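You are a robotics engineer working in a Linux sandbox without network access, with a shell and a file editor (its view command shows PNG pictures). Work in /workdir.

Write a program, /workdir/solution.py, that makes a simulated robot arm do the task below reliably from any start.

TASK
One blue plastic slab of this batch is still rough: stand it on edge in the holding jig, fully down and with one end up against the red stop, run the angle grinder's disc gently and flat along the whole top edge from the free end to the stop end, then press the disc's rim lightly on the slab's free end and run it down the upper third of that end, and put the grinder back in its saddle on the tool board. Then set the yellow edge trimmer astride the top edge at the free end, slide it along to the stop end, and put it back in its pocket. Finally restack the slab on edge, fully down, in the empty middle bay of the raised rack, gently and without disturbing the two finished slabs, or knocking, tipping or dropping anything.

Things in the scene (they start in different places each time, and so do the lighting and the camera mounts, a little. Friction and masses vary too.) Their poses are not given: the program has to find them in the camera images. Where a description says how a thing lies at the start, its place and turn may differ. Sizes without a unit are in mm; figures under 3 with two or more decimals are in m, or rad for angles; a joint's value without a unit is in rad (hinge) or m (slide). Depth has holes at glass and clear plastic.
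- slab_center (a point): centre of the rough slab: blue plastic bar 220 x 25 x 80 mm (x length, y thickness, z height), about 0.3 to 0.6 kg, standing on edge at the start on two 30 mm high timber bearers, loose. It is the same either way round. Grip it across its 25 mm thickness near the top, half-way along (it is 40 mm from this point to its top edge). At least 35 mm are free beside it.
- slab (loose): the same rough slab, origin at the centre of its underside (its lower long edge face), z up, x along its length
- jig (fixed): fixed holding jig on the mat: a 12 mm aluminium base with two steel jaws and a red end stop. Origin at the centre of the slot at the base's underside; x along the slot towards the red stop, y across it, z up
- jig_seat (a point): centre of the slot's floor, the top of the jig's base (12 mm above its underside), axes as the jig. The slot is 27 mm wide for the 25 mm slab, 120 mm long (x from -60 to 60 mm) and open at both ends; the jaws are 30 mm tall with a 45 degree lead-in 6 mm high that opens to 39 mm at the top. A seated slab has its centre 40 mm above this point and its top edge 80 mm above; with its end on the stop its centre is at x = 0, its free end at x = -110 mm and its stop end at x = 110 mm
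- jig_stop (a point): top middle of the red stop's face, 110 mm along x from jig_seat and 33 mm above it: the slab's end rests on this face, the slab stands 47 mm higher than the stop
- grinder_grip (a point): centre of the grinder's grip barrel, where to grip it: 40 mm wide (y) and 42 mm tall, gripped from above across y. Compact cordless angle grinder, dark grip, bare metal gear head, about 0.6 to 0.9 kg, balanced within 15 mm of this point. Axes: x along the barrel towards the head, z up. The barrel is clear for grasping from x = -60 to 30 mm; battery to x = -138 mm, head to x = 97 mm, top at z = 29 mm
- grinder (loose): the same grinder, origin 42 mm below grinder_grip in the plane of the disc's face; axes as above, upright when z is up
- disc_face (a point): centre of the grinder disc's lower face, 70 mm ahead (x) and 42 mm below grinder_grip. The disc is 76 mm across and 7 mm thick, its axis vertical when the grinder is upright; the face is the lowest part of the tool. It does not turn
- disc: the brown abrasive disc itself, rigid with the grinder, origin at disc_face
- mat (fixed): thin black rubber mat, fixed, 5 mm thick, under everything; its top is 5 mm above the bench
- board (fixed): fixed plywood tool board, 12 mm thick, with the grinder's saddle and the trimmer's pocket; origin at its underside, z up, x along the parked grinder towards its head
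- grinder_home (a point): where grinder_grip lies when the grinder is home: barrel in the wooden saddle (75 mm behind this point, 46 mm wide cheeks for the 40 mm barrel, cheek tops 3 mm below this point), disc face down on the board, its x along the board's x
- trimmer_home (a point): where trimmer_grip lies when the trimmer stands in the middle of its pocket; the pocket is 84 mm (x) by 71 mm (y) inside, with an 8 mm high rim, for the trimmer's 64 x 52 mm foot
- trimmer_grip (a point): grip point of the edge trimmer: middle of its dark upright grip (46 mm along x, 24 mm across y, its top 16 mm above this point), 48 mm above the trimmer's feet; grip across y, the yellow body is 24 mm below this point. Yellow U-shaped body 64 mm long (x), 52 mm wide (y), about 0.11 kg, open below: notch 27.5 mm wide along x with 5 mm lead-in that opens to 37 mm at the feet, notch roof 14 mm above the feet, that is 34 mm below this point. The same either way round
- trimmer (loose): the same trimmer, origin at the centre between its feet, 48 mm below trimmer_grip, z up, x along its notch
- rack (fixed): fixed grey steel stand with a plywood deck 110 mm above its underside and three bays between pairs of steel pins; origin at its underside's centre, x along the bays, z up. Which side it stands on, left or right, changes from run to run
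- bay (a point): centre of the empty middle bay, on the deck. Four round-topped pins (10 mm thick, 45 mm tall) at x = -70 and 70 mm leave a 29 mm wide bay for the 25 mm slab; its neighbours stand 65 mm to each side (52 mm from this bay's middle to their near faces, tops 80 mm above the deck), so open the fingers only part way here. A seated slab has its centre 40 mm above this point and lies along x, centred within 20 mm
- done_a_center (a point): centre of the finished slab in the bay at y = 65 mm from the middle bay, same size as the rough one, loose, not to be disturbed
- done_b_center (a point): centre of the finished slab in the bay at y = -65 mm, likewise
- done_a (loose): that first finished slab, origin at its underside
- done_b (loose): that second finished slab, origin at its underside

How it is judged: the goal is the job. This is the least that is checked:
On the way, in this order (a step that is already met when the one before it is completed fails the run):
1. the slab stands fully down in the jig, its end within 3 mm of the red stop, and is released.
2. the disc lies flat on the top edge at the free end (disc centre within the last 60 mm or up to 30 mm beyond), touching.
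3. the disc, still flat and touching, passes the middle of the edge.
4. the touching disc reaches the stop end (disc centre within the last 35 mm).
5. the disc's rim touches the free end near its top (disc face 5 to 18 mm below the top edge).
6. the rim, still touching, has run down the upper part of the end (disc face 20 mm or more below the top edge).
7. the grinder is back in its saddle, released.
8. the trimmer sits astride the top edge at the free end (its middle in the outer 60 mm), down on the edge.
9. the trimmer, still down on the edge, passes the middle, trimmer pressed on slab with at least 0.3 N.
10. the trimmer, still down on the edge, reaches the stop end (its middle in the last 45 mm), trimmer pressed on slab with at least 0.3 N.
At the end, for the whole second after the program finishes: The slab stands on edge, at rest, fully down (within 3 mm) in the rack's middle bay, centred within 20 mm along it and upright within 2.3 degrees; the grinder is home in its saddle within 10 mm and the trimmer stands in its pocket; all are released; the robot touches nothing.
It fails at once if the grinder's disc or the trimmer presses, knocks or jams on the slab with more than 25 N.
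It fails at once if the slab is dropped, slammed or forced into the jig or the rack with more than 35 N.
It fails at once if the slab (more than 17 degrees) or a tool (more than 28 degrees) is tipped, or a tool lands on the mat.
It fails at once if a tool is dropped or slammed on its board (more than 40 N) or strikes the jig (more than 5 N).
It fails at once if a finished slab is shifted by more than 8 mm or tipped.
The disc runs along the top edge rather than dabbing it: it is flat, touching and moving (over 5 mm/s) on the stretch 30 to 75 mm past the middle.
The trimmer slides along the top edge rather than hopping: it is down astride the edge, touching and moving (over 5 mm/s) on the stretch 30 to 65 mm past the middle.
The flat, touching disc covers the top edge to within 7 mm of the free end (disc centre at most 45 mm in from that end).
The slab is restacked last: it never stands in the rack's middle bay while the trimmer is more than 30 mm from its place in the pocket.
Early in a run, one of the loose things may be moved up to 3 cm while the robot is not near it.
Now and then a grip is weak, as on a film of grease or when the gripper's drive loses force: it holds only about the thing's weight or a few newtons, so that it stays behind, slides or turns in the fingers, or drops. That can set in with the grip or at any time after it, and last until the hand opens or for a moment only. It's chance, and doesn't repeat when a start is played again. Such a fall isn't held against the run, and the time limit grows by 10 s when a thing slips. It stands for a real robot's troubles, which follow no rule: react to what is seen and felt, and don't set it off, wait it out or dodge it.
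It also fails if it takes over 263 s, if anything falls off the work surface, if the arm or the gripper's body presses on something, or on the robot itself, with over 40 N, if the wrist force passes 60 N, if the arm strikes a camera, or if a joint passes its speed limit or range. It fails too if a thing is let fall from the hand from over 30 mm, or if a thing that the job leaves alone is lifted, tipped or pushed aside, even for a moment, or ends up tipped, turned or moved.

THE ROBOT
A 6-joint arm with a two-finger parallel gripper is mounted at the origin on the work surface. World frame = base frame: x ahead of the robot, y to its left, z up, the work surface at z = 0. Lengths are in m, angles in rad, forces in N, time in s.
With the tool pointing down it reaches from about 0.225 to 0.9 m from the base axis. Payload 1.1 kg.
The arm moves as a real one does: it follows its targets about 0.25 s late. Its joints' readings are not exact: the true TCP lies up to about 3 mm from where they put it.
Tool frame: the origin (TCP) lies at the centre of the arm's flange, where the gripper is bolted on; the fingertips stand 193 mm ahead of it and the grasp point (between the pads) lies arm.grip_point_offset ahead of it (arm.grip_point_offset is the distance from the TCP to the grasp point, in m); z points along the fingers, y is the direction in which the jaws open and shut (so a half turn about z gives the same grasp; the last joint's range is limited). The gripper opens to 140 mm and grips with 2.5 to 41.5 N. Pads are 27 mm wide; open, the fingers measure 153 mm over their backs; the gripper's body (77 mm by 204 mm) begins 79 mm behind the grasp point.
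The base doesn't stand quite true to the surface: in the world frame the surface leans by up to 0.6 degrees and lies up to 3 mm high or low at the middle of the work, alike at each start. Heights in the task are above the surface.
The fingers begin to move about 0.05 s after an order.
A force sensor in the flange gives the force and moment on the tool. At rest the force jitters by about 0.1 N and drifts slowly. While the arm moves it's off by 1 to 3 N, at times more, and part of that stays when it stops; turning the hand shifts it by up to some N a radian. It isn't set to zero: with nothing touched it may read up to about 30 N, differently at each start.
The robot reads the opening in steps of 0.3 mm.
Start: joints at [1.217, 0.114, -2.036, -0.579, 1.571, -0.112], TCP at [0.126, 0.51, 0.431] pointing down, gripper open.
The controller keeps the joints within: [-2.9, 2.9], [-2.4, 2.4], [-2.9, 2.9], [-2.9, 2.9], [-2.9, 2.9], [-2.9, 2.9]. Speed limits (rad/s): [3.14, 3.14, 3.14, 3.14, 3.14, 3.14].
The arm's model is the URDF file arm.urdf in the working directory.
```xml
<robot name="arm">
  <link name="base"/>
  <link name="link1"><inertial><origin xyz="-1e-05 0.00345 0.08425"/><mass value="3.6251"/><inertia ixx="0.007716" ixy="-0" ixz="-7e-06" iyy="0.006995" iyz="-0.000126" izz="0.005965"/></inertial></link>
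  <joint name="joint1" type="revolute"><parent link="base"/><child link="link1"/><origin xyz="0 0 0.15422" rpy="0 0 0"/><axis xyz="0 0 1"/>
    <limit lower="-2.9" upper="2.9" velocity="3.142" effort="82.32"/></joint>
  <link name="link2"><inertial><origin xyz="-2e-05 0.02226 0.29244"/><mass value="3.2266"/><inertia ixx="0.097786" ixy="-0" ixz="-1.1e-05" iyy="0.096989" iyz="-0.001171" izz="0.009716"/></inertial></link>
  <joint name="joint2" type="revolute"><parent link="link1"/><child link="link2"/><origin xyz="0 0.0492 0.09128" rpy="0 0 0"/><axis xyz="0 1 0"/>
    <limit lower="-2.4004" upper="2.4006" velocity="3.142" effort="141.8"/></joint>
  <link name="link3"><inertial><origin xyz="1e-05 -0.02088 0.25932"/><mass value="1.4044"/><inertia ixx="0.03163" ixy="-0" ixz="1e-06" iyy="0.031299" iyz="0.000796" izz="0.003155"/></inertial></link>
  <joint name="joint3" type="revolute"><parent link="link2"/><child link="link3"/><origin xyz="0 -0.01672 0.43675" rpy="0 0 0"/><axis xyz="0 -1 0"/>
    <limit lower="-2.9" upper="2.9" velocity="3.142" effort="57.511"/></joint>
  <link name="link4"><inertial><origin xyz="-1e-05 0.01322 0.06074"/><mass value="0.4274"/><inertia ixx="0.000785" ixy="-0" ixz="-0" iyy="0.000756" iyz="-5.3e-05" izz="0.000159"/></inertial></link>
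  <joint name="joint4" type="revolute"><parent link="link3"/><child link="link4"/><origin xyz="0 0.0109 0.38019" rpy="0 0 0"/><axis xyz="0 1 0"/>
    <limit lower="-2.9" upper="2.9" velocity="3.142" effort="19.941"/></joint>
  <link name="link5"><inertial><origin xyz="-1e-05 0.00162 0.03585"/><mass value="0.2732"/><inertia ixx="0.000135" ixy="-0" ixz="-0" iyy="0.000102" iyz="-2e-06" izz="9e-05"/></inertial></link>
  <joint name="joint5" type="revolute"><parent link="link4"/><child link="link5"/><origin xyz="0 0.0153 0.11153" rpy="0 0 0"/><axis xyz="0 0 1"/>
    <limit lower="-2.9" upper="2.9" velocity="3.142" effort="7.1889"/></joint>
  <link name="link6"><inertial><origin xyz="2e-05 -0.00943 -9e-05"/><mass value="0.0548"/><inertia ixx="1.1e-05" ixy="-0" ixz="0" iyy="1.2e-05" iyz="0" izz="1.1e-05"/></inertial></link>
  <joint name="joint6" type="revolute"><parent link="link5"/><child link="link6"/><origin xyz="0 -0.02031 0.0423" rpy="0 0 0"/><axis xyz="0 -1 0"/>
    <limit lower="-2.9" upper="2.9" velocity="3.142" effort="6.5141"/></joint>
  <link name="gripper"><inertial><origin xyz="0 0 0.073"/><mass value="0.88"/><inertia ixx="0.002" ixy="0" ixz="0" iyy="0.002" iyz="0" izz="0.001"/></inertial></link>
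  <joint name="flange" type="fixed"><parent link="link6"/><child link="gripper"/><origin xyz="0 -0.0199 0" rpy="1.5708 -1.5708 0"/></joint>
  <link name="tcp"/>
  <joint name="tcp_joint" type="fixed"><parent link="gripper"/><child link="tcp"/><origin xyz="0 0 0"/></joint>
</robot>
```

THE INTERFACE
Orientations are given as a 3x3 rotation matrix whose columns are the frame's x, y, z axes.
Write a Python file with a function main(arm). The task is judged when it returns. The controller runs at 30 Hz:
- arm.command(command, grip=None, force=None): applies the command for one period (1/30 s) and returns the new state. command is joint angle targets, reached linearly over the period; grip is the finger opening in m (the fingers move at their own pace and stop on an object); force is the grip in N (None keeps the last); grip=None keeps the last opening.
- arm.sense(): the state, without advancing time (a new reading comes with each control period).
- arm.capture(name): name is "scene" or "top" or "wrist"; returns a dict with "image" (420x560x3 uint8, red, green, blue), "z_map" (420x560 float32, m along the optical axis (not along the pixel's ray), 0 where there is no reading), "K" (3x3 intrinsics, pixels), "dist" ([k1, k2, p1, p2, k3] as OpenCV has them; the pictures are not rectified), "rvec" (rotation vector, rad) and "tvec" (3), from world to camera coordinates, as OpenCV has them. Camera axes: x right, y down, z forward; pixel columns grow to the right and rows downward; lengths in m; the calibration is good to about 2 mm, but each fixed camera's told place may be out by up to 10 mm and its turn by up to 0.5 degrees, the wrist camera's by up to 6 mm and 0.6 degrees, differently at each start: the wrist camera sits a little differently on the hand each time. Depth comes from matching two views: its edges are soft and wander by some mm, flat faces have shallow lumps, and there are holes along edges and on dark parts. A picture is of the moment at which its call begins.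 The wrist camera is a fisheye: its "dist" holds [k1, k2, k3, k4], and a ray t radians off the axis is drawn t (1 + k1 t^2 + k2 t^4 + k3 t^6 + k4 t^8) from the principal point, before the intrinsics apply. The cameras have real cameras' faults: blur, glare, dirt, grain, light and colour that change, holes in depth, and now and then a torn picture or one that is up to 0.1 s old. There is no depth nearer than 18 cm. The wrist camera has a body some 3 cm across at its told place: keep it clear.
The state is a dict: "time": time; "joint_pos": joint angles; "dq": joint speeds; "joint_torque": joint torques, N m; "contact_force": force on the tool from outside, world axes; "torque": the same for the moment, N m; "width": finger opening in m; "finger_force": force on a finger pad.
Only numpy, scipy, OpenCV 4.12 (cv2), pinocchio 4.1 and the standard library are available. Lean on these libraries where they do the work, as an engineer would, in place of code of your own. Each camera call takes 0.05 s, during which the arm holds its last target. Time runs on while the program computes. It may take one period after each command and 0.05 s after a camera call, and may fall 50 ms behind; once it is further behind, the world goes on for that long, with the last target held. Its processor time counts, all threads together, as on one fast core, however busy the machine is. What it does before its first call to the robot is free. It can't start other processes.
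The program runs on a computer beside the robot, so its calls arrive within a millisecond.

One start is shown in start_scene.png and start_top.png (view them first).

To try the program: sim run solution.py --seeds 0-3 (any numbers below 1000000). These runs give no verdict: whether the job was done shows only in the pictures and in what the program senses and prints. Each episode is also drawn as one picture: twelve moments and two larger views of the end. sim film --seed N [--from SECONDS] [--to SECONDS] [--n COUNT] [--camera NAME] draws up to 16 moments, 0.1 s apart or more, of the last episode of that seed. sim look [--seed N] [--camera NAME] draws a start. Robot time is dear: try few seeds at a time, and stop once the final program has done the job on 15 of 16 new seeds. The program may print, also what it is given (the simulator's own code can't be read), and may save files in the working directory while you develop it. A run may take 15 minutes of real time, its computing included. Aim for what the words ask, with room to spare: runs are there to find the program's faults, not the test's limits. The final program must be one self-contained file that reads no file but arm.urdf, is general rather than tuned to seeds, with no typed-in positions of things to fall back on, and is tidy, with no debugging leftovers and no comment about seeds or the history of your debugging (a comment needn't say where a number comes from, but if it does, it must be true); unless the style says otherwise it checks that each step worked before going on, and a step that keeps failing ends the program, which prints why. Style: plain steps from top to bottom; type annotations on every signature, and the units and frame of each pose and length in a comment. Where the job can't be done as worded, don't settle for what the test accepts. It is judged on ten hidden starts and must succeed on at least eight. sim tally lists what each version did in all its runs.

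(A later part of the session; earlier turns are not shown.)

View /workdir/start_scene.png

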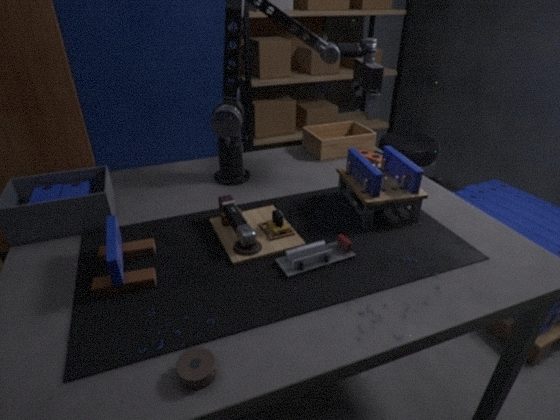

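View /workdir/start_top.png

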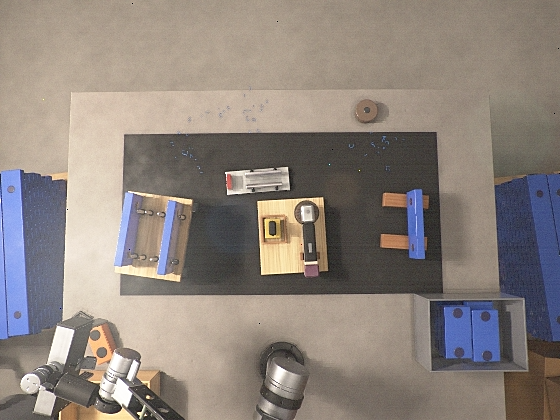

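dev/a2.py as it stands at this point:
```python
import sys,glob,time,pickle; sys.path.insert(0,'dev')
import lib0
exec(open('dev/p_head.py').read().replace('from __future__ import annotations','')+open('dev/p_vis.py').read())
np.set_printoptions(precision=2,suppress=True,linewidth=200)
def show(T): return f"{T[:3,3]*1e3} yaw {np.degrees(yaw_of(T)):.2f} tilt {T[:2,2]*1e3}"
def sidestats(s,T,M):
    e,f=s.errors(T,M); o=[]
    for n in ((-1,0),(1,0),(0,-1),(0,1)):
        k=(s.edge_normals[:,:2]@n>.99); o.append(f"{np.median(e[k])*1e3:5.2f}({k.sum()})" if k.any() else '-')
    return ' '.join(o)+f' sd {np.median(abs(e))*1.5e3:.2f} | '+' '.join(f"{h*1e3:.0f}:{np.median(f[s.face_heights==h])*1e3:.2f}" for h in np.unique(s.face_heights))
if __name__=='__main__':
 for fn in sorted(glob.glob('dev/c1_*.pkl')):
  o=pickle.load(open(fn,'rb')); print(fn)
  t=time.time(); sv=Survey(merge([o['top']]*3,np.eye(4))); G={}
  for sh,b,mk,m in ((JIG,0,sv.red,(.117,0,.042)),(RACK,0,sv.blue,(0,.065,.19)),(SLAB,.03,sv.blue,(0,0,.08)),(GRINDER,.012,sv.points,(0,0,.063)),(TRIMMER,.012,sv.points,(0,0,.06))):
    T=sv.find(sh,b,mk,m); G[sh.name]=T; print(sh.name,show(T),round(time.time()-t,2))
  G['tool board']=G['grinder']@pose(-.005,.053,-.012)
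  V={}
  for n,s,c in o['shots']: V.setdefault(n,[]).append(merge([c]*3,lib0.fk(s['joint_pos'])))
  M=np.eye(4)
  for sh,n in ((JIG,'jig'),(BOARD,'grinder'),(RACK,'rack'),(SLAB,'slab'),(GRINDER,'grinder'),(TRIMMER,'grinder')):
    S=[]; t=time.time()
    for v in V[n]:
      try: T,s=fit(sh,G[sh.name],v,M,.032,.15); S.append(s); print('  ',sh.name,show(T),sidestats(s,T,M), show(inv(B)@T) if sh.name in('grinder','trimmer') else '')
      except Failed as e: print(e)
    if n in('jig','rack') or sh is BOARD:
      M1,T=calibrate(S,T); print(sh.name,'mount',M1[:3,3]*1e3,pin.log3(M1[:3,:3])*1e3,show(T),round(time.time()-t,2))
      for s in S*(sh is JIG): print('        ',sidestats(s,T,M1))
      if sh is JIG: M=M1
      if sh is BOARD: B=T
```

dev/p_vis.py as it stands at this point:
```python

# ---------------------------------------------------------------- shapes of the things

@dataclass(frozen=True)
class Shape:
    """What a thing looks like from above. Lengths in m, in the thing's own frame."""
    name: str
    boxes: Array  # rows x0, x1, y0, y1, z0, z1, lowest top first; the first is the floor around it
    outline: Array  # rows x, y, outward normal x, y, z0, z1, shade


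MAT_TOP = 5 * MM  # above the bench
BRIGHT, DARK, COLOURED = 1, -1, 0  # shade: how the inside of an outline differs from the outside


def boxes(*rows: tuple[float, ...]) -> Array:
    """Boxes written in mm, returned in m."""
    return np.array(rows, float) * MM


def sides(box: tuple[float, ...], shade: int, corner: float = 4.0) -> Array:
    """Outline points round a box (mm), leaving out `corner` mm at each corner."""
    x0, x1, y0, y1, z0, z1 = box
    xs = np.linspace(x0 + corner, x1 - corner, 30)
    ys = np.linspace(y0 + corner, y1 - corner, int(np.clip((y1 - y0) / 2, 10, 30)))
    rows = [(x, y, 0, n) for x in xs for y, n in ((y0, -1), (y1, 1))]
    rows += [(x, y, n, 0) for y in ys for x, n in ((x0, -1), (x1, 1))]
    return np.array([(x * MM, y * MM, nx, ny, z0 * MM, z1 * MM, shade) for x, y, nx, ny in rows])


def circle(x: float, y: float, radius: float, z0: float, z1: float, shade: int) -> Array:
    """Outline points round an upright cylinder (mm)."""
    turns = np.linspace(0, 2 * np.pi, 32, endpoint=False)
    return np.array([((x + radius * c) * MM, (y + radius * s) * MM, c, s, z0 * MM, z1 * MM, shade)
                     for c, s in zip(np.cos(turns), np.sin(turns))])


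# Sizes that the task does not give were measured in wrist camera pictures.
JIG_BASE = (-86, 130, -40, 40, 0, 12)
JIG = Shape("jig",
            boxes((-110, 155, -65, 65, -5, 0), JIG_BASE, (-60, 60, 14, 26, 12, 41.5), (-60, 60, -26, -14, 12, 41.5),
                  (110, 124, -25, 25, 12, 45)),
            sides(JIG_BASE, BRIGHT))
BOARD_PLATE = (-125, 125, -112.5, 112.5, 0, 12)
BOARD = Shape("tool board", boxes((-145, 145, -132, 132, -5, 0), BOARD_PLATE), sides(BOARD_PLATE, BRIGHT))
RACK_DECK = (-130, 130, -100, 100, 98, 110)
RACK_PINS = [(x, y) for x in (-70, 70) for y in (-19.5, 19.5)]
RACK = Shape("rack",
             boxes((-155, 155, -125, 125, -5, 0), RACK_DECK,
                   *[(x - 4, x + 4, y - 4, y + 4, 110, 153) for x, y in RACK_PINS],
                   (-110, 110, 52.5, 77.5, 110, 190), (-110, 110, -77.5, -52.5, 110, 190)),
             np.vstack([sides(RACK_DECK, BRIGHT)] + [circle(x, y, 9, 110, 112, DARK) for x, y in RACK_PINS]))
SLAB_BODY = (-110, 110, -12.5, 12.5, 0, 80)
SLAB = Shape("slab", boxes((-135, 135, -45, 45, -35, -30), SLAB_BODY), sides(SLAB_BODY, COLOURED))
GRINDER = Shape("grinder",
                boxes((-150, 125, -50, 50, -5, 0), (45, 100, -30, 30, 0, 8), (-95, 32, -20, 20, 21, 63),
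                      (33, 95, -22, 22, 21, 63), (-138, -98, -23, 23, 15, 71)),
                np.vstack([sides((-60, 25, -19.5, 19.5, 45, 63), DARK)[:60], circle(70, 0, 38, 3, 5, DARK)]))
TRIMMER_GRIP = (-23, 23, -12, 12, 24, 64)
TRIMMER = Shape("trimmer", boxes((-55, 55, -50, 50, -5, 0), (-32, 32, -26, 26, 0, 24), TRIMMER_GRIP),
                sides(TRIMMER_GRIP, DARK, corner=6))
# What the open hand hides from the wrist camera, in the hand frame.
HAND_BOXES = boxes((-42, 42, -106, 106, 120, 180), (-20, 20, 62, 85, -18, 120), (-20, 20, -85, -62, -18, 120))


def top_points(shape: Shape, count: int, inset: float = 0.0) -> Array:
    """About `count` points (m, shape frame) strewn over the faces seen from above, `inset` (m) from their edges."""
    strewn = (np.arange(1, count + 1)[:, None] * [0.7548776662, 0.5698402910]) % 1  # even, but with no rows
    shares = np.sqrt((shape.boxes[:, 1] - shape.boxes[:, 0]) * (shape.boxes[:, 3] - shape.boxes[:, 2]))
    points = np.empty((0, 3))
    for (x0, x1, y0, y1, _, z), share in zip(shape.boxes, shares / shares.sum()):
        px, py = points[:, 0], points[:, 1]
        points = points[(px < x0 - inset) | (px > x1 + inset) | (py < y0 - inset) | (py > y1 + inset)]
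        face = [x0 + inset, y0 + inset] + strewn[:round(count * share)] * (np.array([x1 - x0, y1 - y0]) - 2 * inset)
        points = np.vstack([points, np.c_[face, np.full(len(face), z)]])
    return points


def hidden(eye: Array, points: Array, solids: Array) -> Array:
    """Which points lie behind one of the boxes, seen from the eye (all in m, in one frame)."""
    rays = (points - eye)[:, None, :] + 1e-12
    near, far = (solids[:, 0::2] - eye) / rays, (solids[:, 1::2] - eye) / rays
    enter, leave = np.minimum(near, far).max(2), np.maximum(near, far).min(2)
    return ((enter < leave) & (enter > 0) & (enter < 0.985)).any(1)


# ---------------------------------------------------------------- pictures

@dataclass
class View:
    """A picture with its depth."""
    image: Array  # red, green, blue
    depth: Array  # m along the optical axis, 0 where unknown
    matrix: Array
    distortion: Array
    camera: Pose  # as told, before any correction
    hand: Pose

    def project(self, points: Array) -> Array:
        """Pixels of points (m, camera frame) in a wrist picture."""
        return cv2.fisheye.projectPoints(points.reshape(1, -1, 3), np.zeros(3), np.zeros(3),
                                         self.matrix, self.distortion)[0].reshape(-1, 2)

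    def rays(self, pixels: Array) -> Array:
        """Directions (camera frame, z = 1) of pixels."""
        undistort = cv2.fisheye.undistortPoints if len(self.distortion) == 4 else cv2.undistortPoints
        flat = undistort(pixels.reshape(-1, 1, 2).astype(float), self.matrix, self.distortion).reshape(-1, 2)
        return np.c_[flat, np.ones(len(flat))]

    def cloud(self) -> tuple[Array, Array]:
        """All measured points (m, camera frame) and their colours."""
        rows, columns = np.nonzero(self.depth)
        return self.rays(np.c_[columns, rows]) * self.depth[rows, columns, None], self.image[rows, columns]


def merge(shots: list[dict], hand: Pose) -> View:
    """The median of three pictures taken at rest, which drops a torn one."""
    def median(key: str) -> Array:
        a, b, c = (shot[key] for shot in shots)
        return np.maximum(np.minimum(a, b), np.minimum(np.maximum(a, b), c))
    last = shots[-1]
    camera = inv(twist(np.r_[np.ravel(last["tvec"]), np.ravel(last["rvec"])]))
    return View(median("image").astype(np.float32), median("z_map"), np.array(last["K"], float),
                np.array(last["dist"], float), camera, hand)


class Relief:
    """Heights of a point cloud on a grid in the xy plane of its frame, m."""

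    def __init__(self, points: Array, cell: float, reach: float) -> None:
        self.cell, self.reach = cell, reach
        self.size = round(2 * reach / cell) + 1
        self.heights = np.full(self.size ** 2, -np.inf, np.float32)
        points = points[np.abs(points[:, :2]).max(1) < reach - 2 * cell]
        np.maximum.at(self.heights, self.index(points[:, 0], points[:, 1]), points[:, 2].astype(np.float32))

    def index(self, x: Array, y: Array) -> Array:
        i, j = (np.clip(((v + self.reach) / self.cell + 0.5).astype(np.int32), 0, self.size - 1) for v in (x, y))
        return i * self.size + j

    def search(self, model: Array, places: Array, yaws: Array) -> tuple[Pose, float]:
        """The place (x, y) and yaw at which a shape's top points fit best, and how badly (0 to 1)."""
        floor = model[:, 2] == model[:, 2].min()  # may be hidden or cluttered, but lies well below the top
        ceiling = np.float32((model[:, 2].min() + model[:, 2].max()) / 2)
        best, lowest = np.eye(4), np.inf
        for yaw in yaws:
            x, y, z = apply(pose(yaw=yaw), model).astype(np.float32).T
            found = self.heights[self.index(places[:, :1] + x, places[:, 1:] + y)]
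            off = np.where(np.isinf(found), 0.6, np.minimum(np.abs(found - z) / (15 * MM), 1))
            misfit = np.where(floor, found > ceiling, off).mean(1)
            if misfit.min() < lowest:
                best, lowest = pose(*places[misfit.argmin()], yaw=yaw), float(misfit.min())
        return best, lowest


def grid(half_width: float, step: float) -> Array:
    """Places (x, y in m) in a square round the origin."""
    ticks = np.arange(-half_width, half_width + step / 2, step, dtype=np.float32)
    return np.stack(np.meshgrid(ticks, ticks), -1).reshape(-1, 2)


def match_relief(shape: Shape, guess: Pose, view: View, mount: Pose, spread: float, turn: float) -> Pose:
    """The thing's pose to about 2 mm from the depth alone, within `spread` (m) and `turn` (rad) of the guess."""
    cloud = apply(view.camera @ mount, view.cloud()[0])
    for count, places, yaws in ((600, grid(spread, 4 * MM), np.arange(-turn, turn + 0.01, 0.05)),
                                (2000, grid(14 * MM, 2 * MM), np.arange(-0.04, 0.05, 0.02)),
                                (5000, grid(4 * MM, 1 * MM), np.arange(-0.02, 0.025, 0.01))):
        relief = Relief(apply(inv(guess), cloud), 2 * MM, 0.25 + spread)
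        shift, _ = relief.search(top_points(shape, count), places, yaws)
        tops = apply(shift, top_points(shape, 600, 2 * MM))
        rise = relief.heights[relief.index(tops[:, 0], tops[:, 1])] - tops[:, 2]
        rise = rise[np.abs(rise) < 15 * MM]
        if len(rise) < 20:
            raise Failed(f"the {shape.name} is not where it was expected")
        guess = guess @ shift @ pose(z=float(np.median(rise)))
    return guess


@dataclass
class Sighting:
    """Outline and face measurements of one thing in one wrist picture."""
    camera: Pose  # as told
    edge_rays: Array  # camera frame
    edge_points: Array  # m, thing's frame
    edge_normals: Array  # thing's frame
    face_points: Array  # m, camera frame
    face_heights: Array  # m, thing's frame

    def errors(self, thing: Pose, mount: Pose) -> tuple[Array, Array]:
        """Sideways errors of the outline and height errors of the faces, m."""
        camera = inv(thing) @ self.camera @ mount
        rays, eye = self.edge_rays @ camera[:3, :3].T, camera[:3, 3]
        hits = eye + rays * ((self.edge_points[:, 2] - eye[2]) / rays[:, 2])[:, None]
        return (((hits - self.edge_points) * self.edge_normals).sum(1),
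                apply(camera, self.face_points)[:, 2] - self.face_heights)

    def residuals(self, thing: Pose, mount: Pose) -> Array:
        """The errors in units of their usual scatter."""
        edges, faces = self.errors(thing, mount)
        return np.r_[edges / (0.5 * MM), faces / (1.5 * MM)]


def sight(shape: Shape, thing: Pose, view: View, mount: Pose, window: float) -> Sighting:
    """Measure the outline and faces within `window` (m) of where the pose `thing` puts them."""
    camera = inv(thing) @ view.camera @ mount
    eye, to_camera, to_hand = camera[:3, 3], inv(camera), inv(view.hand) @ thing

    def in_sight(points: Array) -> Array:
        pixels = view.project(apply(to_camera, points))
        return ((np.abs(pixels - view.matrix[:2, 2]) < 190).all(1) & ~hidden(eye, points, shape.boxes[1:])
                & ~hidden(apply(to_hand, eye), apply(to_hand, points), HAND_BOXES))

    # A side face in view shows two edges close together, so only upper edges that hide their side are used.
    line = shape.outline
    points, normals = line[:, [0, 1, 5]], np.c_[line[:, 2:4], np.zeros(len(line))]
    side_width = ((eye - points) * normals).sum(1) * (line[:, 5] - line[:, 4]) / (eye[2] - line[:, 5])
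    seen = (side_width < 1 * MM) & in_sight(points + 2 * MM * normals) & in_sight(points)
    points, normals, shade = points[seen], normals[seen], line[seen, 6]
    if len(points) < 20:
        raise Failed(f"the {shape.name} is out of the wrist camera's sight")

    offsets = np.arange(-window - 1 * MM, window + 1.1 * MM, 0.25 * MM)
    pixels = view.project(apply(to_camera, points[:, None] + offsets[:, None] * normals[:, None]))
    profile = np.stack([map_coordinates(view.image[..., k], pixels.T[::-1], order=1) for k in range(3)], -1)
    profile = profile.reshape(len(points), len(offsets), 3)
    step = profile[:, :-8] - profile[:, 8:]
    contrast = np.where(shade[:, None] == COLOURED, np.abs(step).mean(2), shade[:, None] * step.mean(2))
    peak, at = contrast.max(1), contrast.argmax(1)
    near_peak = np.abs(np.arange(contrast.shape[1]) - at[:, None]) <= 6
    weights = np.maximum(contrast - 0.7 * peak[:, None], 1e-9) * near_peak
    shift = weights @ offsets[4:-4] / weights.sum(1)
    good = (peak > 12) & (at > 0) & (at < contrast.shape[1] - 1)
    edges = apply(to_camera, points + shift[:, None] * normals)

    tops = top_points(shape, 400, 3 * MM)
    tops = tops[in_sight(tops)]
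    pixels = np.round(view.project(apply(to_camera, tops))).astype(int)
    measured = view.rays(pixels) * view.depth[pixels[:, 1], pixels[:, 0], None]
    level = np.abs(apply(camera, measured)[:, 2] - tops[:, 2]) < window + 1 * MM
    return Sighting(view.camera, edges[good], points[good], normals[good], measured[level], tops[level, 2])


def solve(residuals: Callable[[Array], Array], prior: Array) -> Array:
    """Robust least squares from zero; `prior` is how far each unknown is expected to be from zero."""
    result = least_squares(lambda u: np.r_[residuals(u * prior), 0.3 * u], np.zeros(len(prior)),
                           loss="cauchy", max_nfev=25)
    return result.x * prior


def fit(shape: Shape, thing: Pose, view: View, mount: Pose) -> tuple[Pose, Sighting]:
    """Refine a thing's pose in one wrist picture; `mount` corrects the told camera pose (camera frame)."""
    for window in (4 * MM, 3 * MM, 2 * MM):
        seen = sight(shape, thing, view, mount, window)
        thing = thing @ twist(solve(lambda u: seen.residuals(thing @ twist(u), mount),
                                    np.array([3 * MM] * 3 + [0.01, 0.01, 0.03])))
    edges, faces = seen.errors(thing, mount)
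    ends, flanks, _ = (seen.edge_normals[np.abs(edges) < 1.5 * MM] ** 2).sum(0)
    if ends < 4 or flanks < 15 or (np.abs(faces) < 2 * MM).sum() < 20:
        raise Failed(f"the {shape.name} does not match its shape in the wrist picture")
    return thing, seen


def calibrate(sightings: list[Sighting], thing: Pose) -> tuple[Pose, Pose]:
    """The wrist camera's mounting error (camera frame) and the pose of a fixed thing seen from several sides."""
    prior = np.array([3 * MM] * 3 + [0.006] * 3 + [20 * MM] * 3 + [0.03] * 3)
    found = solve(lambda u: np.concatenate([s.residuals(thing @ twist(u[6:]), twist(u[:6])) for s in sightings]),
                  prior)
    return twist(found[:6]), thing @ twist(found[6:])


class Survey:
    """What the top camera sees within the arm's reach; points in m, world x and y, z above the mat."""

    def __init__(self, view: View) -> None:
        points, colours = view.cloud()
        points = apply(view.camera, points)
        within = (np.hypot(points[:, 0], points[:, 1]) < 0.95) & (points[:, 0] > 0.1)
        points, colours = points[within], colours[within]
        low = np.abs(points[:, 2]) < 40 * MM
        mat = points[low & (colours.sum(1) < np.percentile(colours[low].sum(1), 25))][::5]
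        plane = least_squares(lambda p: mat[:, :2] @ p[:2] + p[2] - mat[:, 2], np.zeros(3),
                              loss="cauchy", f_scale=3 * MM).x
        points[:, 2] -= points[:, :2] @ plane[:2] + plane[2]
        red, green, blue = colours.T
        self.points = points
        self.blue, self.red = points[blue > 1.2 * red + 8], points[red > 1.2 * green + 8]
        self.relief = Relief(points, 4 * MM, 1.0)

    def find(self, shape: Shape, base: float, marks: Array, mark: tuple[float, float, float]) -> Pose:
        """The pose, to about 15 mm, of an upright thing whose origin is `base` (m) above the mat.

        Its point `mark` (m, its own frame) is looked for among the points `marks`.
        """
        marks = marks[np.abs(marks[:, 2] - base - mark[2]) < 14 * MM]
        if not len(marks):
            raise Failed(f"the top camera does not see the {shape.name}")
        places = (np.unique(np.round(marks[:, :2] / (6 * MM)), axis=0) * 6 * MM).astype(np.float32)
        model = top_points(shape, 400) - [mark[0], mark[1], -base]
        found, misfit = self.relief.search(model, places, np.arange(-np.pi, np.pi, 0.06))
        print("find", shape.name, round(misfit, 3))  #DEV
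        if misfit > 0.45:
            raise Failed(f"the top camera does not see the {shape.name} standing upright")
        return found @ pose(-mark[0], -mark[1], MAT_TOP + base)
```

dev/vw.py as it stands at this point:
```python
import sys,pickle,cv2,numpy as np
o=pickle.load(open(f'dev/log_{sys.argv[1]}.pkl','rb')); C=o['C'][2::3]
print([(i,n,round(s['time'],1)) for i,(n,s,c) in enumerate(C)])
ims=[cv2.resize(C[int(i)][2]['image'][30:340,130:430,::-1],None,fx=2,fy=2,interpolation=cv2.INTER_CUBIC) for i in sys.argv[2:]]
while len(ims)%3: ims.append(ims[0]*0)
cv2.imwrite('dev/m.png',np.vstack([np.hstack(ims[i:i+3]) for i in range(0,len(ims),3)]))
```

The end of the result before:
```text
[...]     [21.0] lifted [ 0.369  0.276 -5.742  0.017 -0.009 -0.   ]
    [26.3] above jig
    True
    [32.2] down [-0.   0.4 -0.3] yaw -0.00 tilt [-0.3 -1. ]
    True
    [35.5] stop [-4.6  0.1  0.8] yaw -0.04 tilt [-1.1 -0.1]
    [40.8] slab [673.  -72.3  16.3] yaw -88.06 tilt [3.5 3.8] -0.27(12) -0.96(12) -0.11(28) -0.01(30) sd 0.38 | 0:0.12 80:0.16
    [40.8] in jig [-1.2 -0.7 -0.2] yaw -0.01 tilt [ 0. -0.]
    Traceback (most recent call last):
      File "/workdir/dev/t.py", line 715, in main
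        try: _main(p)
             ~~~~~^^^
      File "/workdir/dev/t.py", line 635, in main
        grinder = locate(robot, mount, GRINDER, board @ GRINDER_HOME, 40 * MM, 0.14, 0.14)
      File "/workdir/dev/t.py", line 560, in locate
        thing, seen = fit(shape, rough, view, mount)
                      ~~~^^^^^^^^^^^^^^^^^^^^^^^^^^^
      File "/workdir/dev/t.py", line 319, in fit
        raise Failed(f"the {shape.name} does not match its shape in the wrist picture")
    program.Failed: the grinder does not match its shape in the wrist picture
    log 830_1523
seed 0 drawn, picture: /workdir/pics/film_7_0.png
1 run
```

```bash
cd /workdir; python - <<'E'
s=open('dev/p_vis.py').read()
s=s.replace('''shade


BRIGHT''','XX').replace('''z0, z1, shade

''','''z0, z1, shade
    lean: tuple[float, float] = (0.01, 0.01)  # rad, how far it may roll and pitch from the first guess

''',1)
s=s.replace("[0.01, 0.01, 0.03]","[*shape.lean, 0.03]").replace("sides(SLAB_BODY, COLOURED))","sides(SLAB_BODY, COLOURED), (0.0, 0.01))").replace("circle(70, 0, 38, 3, 5, DARK)]))","circle(70, 0, 38, 3, 5, DARK)]), (0.0, 0.01))").replace("corner=6))","corner=6), (0.0, 0.0))")
open('dev/p_vis.py','w').write(s)
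E
cat > dev/a5.py <<'E'
from a2 import *
o=pickle.load(open(f'dev/log_{sys.argv[1]}.pkl','rb')); i=int(sys.argv[2]); C=o['C']; tr=[C[k:k+3] for k in range(0,len(C),3)][i]
v=merge([c[2] for c in tr],lib0.fk(tr[0][1]['joint_pos']))
M=twist(np.array(eval(sys.argv[3]))*1e-3); sh=eval(sys.argv[4]); G=eval(sys.argv[5])
T=match_relief(sh,G,v,M,.044,.25); print(show(T)); ims=[]
for w in (.004,.003,.002):
    s=sight(sh,T,v,M,w); im=cv2.resize(v.image[...,::-1].astype(np.uint8),None,fx=4,fy=4,interpolation=cv2.INTER_CUBIC)
    for P,c in ((apply(inv(v.camera@M)@T,sh.outline[:,[0,1,5]]),(0,200,0)),(s.edge_rays,(0,0,255))):
        for p in v.project(P): cv2.circle(im,tuple(int(x) for x in p*4+1.5),2,c,-1)
    ims.append(im[250:1300,850:1400]); T=T@twist(solve(lambda u:s.residuals(T@twist(u),M),np.array([.003]*3+[*sh.lean,.03]))); print(show(T),sidestats(s,T,M))
cv2.imwrite('dev/m.png',np.hstack(ims))
E
python dev/a5.py 830_1523 -1 "[-3.56,-4.01,-.85,1.32,11.29,5.26]" GRINDER "pose(.431,.058,.015,.036)"
```

View /workdir/dev/m.png

```text
[430.97  59.    15.52] yaw 0.92 tilt [0. 0.]
[435.48  59.32  14.81] yaw 1.23 tilt [5.01 0.09] - - -0.29(31) -1.37(31) sd 1.48 | 0:0.95 63:-0.10 71:-0.09
[434.62  59.32  14.81] yaw 1.03 tilt [5.51 0.1 ] - - -0.20(30) -1.39(30) sd 0.65 | 0:0.87 63:0.12 71:-0.30
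[434.7   59.24  14.84] yaw 1.11 tilt [4.9  0.09] - - -0.28(30) -1.23(29) sd 0.68 | 0:0.88 63:0.01 71:-0.11
```

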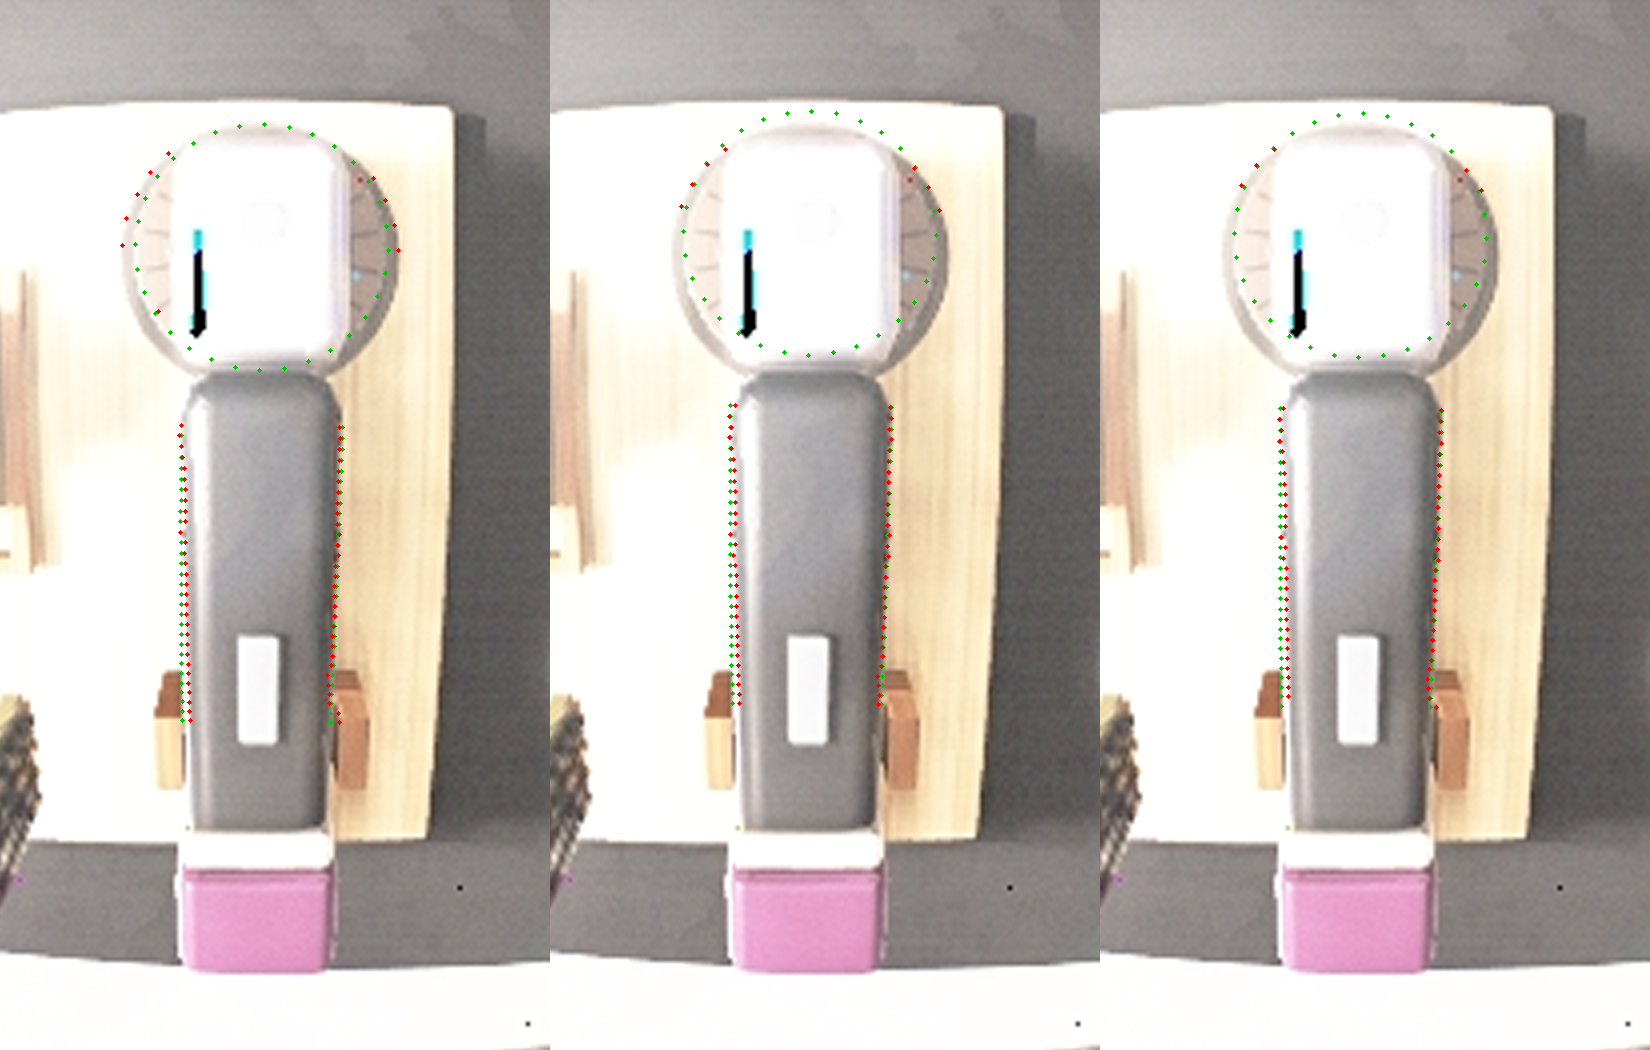

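```bash
cd /workdir; cat >> dev/a5.py <<'E'
if len(sys.argv)>6:
    T=eval(sys.argv[6]); k=5; gx,gy=np.meshgrid(np.arange(-160*k,130*k)/k/1e3,-np.arange(-50*k,50*k)/k/1e3); out=[]
    for z in (.063,.005):
        uv=v.project(apply(inv(v.camera@M)@T,np.stack([gx,gy,gx*0+z],-1))).reshape(*gx.shape,2).astype(np.float32)
        out.append(cv2.remap(v.image[...,::-1].astype(np.uint8),uv,None,cv2.INTER_CUBIC))
    r=Relief(apply(inv(T)@v.camera@M,v.cloud()[0]),.0015,.3); h=r.heights[r.index(gx,gy)]; im=cv2.applyColorMap(np.clip((h+.005)/.08*255,0,255).astype(np.uint8),cv2.COLORMAP_TURBO); im[h<-.5]=0; out.append(im)
    for im in out:
        for x in range(-150,130,10):
            cv2.putText(im,str(x),((x+160)*k-10,12),0,.4,(0,160,0))
            for y in range(-40,41,10): cv2.circle(im,((x+160)*k,(50-y)*k),1,(0,200,0),-1)
    cv2.imwrite('dev/m.png',np.vstack(out))
E
python dev/a5.py 830_1523 -1 "[-3.56,-4.01,-.85,1.32,11.29,5.26]" GRINDER "pose(.431,.058,.015,.036)" "pose(.4214,.1102,.0029,.0363)@pose(.005,-.0525,.012)"
```

View /workdir/dev/m.png

```text
[430.97  59.    15.52] yaw 0.92 tilt [0. 0.]
[435.48  59.32  14.81] yaw 1.23 tilt [5.01 0.09] - - -0.29(31) -1.37(31) sd 1.48 | 0:0.95 63:-0.10 71:-0.09
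[434.62  59.32  14.81] yaw 1.03 tilt [5.51 0.1 ] - - -0.20(30) -1.39(30) sd 0.65 | 0:0.87 63:0.12 71:-0.30
[434.7   59.24  14.84] yaw 1.11 tilt [4.9  0.09] - - -0.28(30) -1.23(29) sd 0.68 | 0:0.88 63:0.01 71:-0.11
```

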